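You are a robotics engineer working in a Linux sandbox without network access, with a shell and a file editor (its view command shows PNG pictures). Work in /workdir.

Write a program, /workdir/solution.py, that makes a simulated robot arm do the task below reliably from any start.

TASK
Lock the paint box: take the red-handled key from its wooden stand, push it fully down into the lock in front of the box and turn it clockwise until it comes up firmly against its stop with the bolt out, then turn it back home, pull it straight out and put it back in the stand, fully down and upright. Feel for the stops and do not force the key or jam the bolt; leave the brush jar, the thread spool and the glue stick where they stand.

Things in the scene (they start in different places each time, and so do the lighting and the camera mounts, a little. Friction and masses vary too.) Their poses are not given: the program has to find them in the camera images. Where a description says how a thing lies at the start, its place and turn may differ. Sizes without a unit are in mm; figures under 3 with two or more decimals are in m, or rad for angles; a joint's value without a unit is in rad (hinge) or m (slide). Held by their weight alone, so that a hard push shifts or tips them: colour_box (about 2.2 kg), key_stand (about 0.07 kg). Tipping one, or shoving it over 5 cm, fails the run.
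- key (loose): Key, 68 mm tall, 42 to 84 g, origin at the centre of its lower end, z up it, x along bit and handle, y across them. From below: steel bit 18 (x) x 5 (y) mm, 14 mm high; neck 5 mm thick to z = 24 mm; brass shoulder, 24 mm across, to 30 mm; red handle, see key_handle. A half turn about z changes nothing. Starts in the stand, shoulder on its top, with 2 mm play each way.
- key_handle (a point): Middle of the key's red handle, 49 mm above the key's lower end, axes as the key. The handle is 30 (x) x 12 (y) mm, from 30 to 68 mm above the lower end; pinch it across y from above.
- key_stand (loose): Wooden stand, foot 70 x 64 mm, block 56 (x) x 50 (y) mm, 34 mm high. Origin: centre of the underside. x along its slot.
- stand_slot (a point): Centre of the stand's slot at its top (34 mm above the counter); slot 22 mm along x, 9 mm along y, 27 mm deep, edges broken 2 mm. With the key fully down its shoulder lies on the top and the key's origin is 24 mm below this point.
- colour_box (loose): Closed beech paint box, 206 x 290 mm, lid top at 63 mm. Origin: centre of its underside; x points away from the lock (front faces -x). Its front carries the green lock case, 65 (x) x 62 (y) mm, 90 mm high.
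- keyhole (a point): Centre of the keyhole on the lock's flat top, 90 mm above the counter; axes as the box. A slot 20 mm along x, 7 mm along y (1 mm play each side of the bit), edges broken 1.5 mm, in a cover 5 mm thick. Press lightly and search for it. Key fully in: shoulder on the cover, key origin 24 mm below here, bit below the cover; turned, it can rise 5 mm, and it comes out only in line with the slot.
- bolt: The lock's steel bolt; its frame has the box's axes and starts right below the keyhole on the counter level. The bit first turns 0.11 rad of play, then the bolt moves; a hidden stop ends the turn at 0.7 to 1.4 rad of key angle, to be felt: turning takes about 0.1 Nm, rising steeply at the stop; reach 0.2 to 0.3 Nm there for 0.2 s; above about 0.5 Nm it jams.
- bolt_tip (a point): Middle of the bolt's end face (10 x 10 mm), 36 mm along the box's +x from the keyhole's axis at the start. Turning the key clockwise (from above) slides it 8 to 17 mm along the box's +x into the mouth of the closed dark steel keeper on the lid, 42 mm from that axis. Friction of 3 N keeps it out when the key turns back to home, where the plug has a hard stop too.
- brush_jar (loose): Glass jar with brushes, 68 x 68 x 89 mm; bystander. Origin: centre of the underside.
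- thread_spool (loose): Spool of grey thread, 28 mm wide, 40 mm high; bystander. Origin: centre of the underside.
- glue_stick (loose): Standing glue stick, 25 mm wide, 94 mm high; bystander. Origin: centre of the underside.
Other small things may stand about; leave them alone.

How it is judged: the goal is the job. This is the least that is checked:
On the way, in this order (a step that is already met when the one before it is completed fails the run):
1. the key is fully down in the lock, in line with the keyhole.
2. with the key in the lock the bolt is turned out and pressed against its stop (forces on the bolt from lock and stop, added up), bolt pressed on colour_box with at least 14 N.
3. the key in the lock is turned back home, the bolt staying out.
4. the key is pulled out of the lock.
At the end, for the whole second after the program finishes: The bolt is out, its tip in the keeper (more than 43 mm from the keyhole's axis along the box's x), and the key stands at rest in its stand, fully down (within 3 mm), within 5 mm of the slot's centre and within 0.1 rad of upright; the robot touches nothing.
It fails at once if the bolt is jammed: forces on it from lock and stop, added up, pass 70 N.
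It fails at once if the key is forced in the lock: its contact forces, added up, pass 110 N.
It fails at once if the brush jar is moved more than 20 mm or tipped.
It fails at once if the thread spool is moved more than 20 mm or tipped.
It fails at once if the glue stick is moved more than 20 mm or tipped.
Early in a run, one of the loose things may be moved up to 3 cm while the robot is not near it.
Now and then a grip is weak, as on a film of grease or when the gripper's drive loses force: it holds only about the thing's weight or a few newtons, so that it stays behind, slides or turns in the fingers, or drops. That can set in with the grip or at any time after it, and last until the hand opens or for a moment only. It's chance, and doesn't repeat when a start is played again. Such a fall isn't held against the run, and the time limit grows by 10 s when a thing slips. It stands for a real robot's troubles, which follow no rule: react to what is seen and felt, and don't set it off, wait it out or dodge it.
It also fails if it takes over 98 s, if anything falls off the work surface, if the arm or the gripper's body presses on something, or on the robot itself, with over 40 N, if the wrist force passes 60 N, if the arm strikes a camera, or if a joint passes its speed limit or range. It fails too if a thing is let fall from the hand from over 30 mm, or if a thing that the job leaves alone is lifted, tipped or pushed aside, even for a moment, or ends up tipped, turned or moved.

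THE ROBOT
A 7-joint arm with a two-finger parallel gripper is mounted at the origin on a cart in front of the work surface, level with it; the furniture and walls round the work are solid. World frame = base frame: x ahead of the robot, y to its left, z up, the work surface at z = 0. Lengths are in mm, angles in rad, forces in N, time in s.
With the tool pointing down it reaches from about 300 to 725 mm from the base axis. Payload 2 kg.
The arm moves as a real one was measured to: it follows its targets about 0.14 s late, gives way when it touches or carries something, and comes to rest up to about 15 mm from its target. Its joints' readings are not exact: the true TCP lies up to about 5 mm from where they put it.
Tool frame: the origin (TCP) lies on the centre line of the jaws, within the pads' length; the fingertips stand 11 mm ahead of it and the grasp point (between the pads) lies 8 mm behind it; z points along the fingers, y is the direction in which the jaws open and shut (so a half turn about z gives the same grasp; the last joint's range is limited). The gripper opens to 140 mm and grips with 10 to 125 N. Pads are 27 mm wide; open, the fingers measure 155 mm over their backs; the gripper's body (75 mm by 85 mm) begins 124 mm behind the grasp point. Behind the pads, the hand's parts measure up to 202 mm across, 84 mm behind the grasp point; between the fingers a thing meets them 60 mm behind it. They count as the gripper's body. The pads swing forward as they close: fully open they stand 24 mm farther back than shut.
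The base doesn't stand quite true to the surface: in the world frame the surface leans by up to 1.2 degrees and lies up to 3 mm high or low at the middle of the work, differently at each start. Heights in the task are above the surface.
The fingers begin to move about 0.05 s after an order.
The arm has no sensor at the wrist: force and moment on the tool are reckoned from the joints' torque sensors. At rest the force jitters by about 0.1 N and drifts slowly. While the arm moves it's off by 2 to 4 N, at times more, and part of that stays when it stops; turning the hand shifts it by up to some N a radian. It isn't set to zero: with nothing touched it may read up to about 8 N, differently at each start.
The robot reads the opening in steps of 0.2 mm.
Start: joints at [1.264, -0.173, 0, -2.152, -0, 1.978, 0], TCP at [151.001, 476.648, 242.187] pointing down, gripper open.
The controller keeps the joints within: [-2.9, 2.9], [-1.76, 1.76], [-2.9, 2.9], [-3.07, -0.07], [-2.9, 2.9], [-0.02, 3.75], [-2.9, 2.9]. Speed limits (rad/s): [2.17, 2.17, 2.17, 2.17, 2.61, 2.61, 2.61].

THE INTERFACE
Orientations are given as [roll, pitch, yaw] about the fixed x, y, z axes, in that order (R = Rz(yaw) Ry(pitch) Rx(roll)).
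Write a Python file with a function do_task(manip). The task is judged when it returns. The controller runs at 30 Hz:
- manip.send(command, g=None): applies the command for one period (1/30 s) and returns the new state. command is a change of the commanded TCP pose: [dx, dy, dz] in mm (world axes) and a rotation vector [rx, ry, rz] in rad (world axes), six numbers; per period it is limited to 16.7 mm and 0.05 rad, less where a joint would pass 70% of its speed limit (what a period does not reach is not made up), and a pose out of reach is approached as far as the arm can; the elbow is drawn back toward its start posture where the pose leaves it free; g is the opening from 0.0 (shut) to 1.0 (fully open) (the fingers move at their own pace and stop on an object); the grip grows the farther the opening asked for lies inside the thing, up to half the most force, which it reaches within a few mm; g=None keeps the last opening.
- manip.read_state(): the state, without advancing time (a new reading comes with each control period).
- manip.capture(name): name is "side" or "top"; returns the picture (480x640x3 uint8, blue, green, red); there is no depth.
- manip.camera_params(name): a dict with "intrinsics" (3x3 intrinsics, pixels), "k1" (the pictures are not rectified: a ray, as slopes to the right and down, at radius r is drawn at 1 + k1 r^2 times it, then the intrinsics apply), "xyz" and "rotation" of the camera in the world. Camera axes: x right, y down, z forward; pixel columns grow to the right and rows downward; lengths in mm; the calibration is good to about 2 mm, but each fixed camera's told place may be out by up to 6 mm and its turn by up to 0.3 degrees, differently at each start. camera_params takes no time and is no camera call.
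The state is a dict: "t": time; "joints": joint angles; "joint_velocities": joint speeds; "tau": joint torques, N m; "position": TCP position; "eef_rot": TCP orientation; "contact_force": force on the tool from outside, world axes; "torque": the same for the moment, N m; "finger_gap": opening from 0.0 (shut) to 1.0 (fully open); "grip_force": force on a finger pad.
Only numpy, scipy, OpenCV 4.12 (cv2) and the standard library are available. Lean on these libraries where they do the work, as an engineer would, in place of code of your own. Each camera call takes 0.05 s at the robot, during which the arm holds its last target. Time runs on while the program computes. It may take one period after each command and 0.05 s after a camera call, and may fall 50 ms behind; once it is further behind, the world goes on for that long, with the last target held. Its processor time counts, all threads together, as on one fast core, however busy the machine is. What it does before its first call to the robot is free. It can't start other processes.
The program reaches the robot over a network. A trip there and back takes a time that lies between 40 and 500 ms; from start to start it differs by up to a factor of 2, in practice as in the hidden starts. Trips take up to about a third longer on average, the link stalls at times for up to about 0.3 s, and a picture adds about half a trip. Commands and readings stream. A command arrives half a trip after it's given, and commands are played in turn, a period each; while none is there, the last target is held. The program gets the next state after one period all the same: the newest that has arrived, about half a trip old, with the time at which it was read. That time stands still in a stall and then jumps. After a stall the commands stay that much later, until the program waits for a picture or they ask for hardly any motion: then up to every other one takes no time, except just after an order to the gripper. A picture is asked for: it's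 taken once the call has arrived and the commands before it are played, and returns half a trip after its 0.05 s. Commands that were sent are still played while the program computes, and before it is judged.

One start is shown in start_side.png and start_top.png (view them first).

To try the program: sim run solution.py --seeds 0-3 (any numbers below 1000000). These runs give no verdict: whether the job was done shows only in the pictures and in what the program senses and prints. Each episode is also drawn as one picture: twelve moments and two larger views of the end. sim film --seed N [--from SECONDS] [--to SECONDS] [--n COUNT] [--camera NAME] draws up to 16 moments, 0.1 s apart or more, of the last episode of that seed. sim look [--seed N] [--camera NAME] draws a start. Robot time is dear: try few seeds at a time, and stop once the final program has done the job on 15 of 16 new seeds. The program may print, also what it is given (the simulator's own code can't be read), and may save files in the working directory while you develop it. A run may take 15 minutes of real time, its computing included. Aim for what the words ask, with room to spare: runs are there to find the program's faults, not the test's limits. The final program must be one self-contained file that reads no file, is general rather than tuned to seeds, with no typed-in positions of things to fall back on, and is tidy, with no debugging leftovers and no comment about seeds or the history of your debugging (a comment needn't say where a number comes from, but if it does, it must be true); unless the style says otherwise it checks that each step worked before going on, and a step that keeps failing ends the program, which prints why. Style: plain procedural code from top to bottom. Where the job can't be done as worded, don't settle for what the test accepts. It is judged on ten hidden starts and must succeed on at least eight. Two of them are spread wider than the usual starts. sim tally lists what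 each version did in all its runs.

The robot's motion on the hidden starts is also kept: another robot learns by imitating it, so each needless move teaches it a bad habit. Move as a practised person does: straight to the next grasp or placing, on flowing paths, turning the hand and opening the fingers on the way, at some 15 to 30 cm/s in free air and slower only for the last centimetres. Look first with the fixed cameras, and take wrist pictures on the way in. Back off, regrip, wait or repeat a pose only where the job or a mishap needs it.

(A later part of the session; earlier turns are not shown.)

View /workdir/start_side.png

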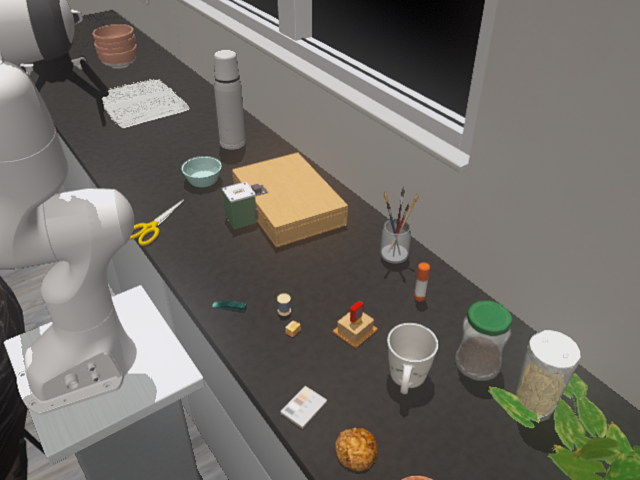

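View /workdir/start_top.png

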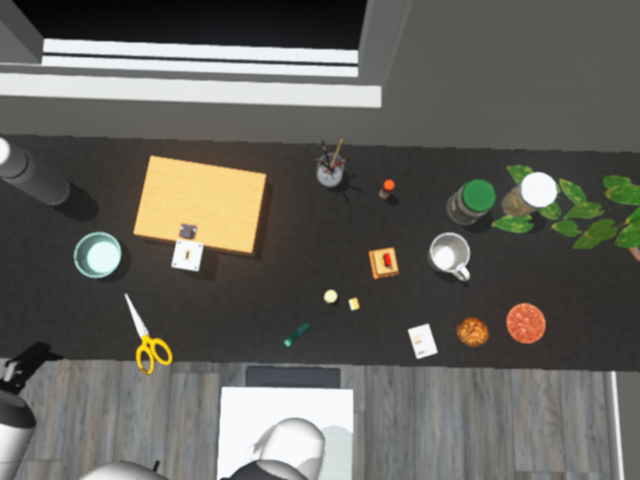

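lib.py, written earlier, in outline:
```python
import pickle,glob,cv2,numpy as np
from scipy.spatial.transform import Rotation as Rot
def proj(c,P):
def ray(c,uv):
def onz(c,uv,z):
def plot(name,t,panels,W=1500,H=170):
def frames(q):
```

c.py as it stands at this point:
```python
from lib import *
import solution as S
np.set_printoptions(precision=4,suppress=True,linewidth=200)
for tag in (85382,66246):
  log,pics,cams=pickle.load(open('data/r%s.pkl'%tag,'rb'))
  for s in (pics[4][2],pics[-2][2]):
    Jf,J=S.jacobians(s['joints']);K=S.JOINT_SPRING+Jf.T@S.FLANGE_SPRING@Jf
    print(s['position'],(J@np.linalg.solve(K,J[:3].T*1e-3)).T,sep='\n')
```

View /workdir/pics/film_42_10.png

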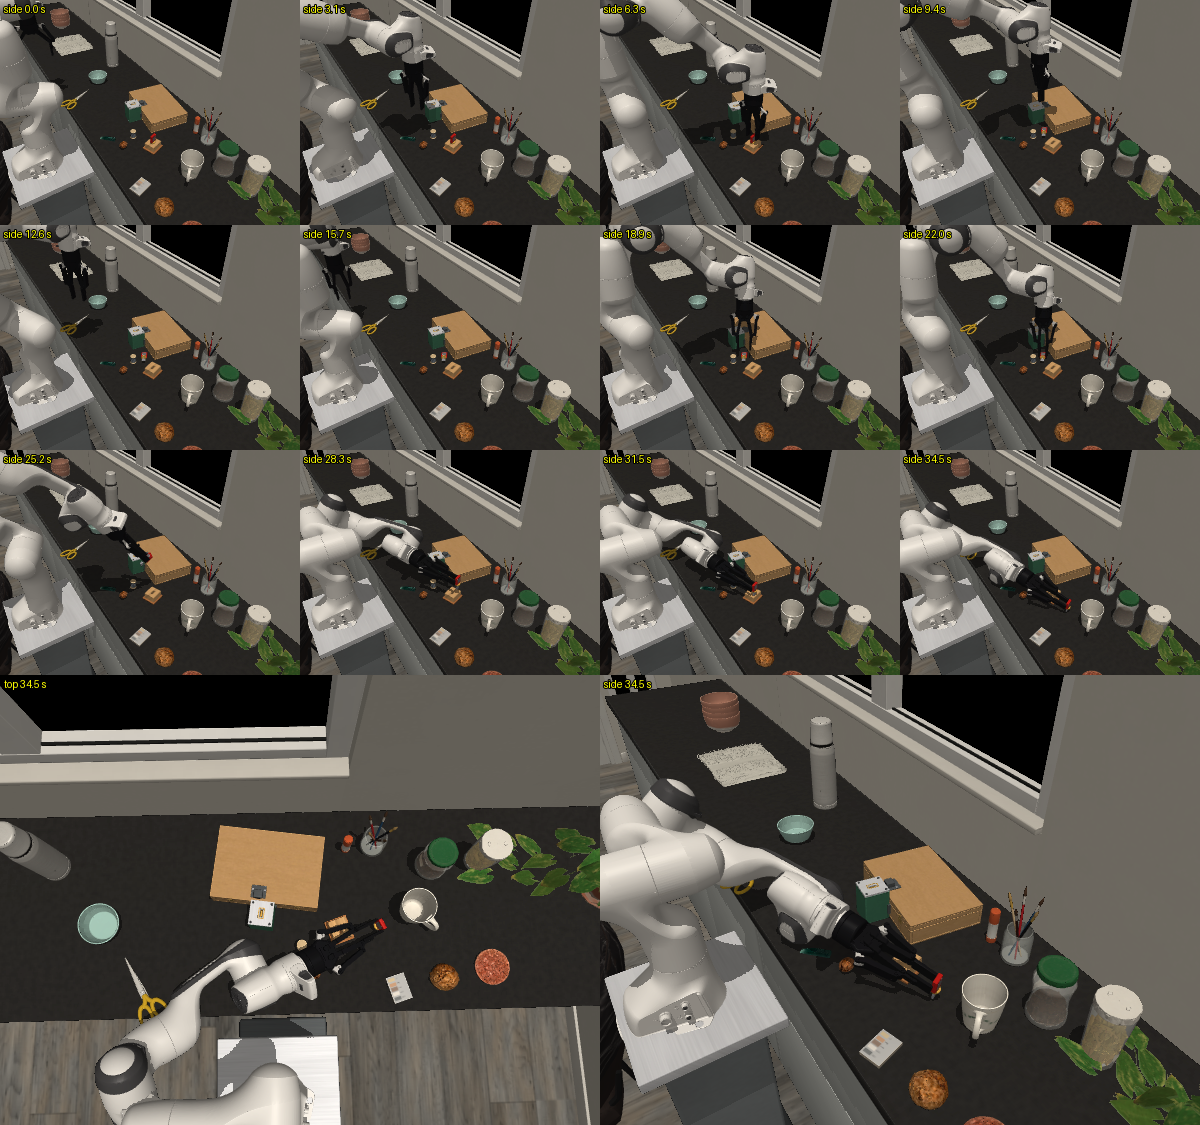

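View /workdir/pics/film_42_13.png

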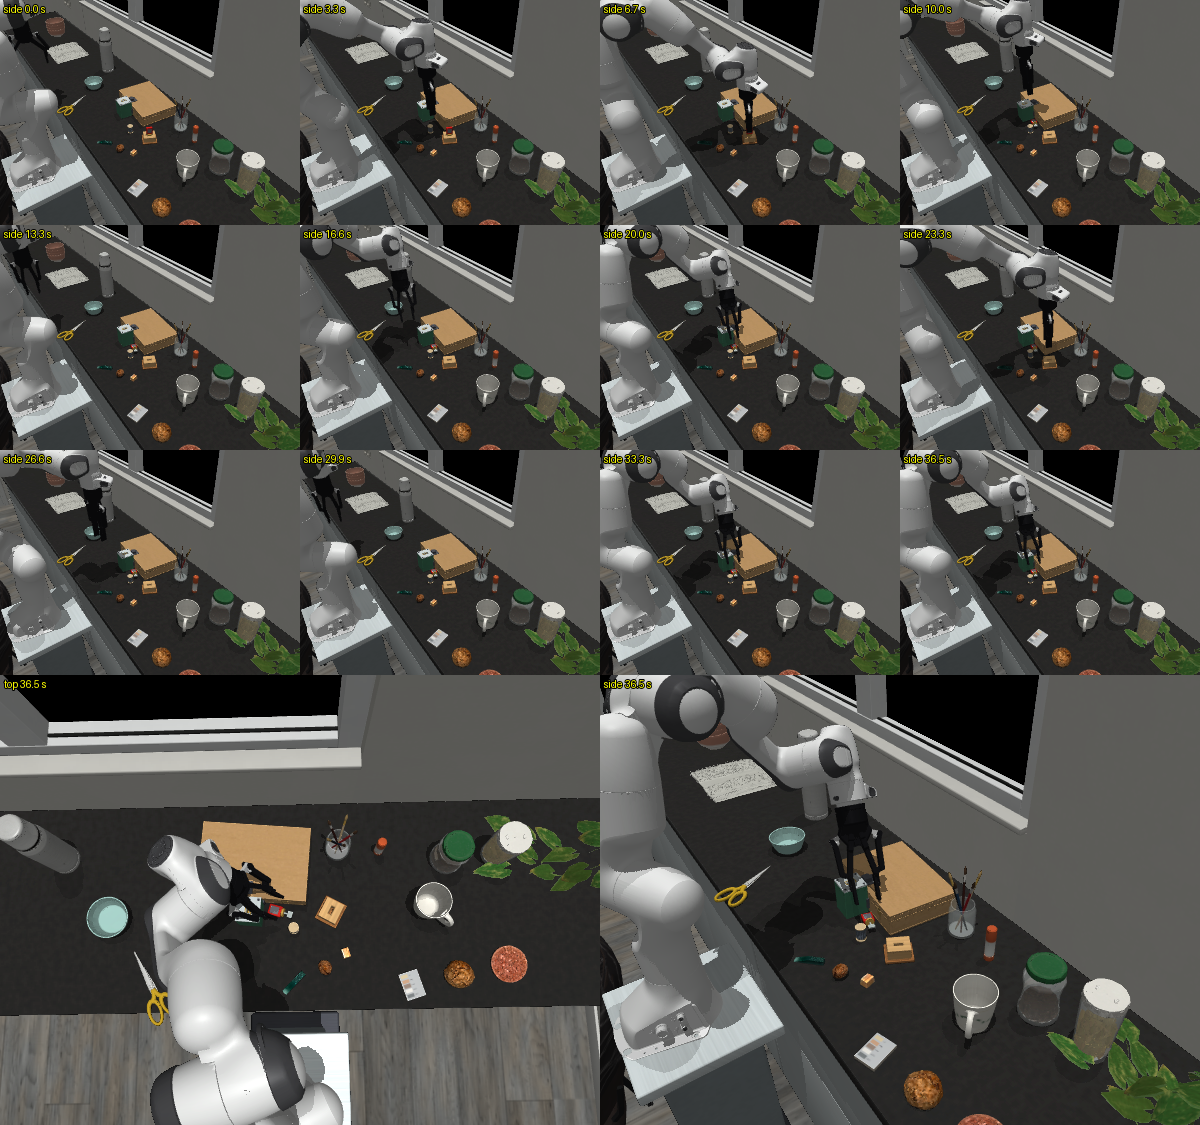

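```bash
cd /workdir; cat > c.py <<'E'
from lib import *
log,pics,cams=pickle.load(open('data/r87474.pkl','rb'))
for l in log:
    s=l[3]
    if 15.3<s['t']<16.0 or 7.0<s['t']<7.5: print('%.2f'%s['t'],l[2] and round(l[2]*140,2),'%.2f %.2f'%(s['finger_gap']*140,s['grip_force']))
E
python3 c.py
```

```text
7.06 19.09 32.09 0.00
7.08 16.55 29.91 0.00
7.12 14.0 27.28 0.00
7.15 12.0 24.80 0.00
7.18 8.0 22.16 0.00
7.21 4.0 20.15 0.06
7.24 0.0 17.51 0.00
7.28 0.0 14.57 0.10
7.33 0.0 12.25 0.12
7.34 0.0 10.38 30.00
7.38 0.0 8.68 62.53
7.42 0.0 8.68 62.56
7.45 None 8.68 62.66
7.48 None 8.68 62.71
15.33 None 8.68 63.18
15.37 None 8.68 63.18
15.39 None 8.68 63.18
15.43 None 8.68 63.18
15.47 11.9 8.68 63.18
15.49 11.9 8.68 63.18
15.52 11.9 8.68 63.17
15.57 11.9 8.68 63.17
15.60 11.9 8.68 63.17
15.62 11.9 8.68 63.17
15.66 11.9 8.68 63.17
15.70 11.9 8.68 63.17
15.72 11.9 8.68 63.17
15.77 11.9 9.76 45.67
15.80 11.9 11.78 6.45
15.83 11.9 11.93 3.23
15.86 11.9 11.93 3.07
15.90 11.9 11.93 3.03
15.93 11.9 11.93 3.03
15.96 11.9 11.93 3.02
```

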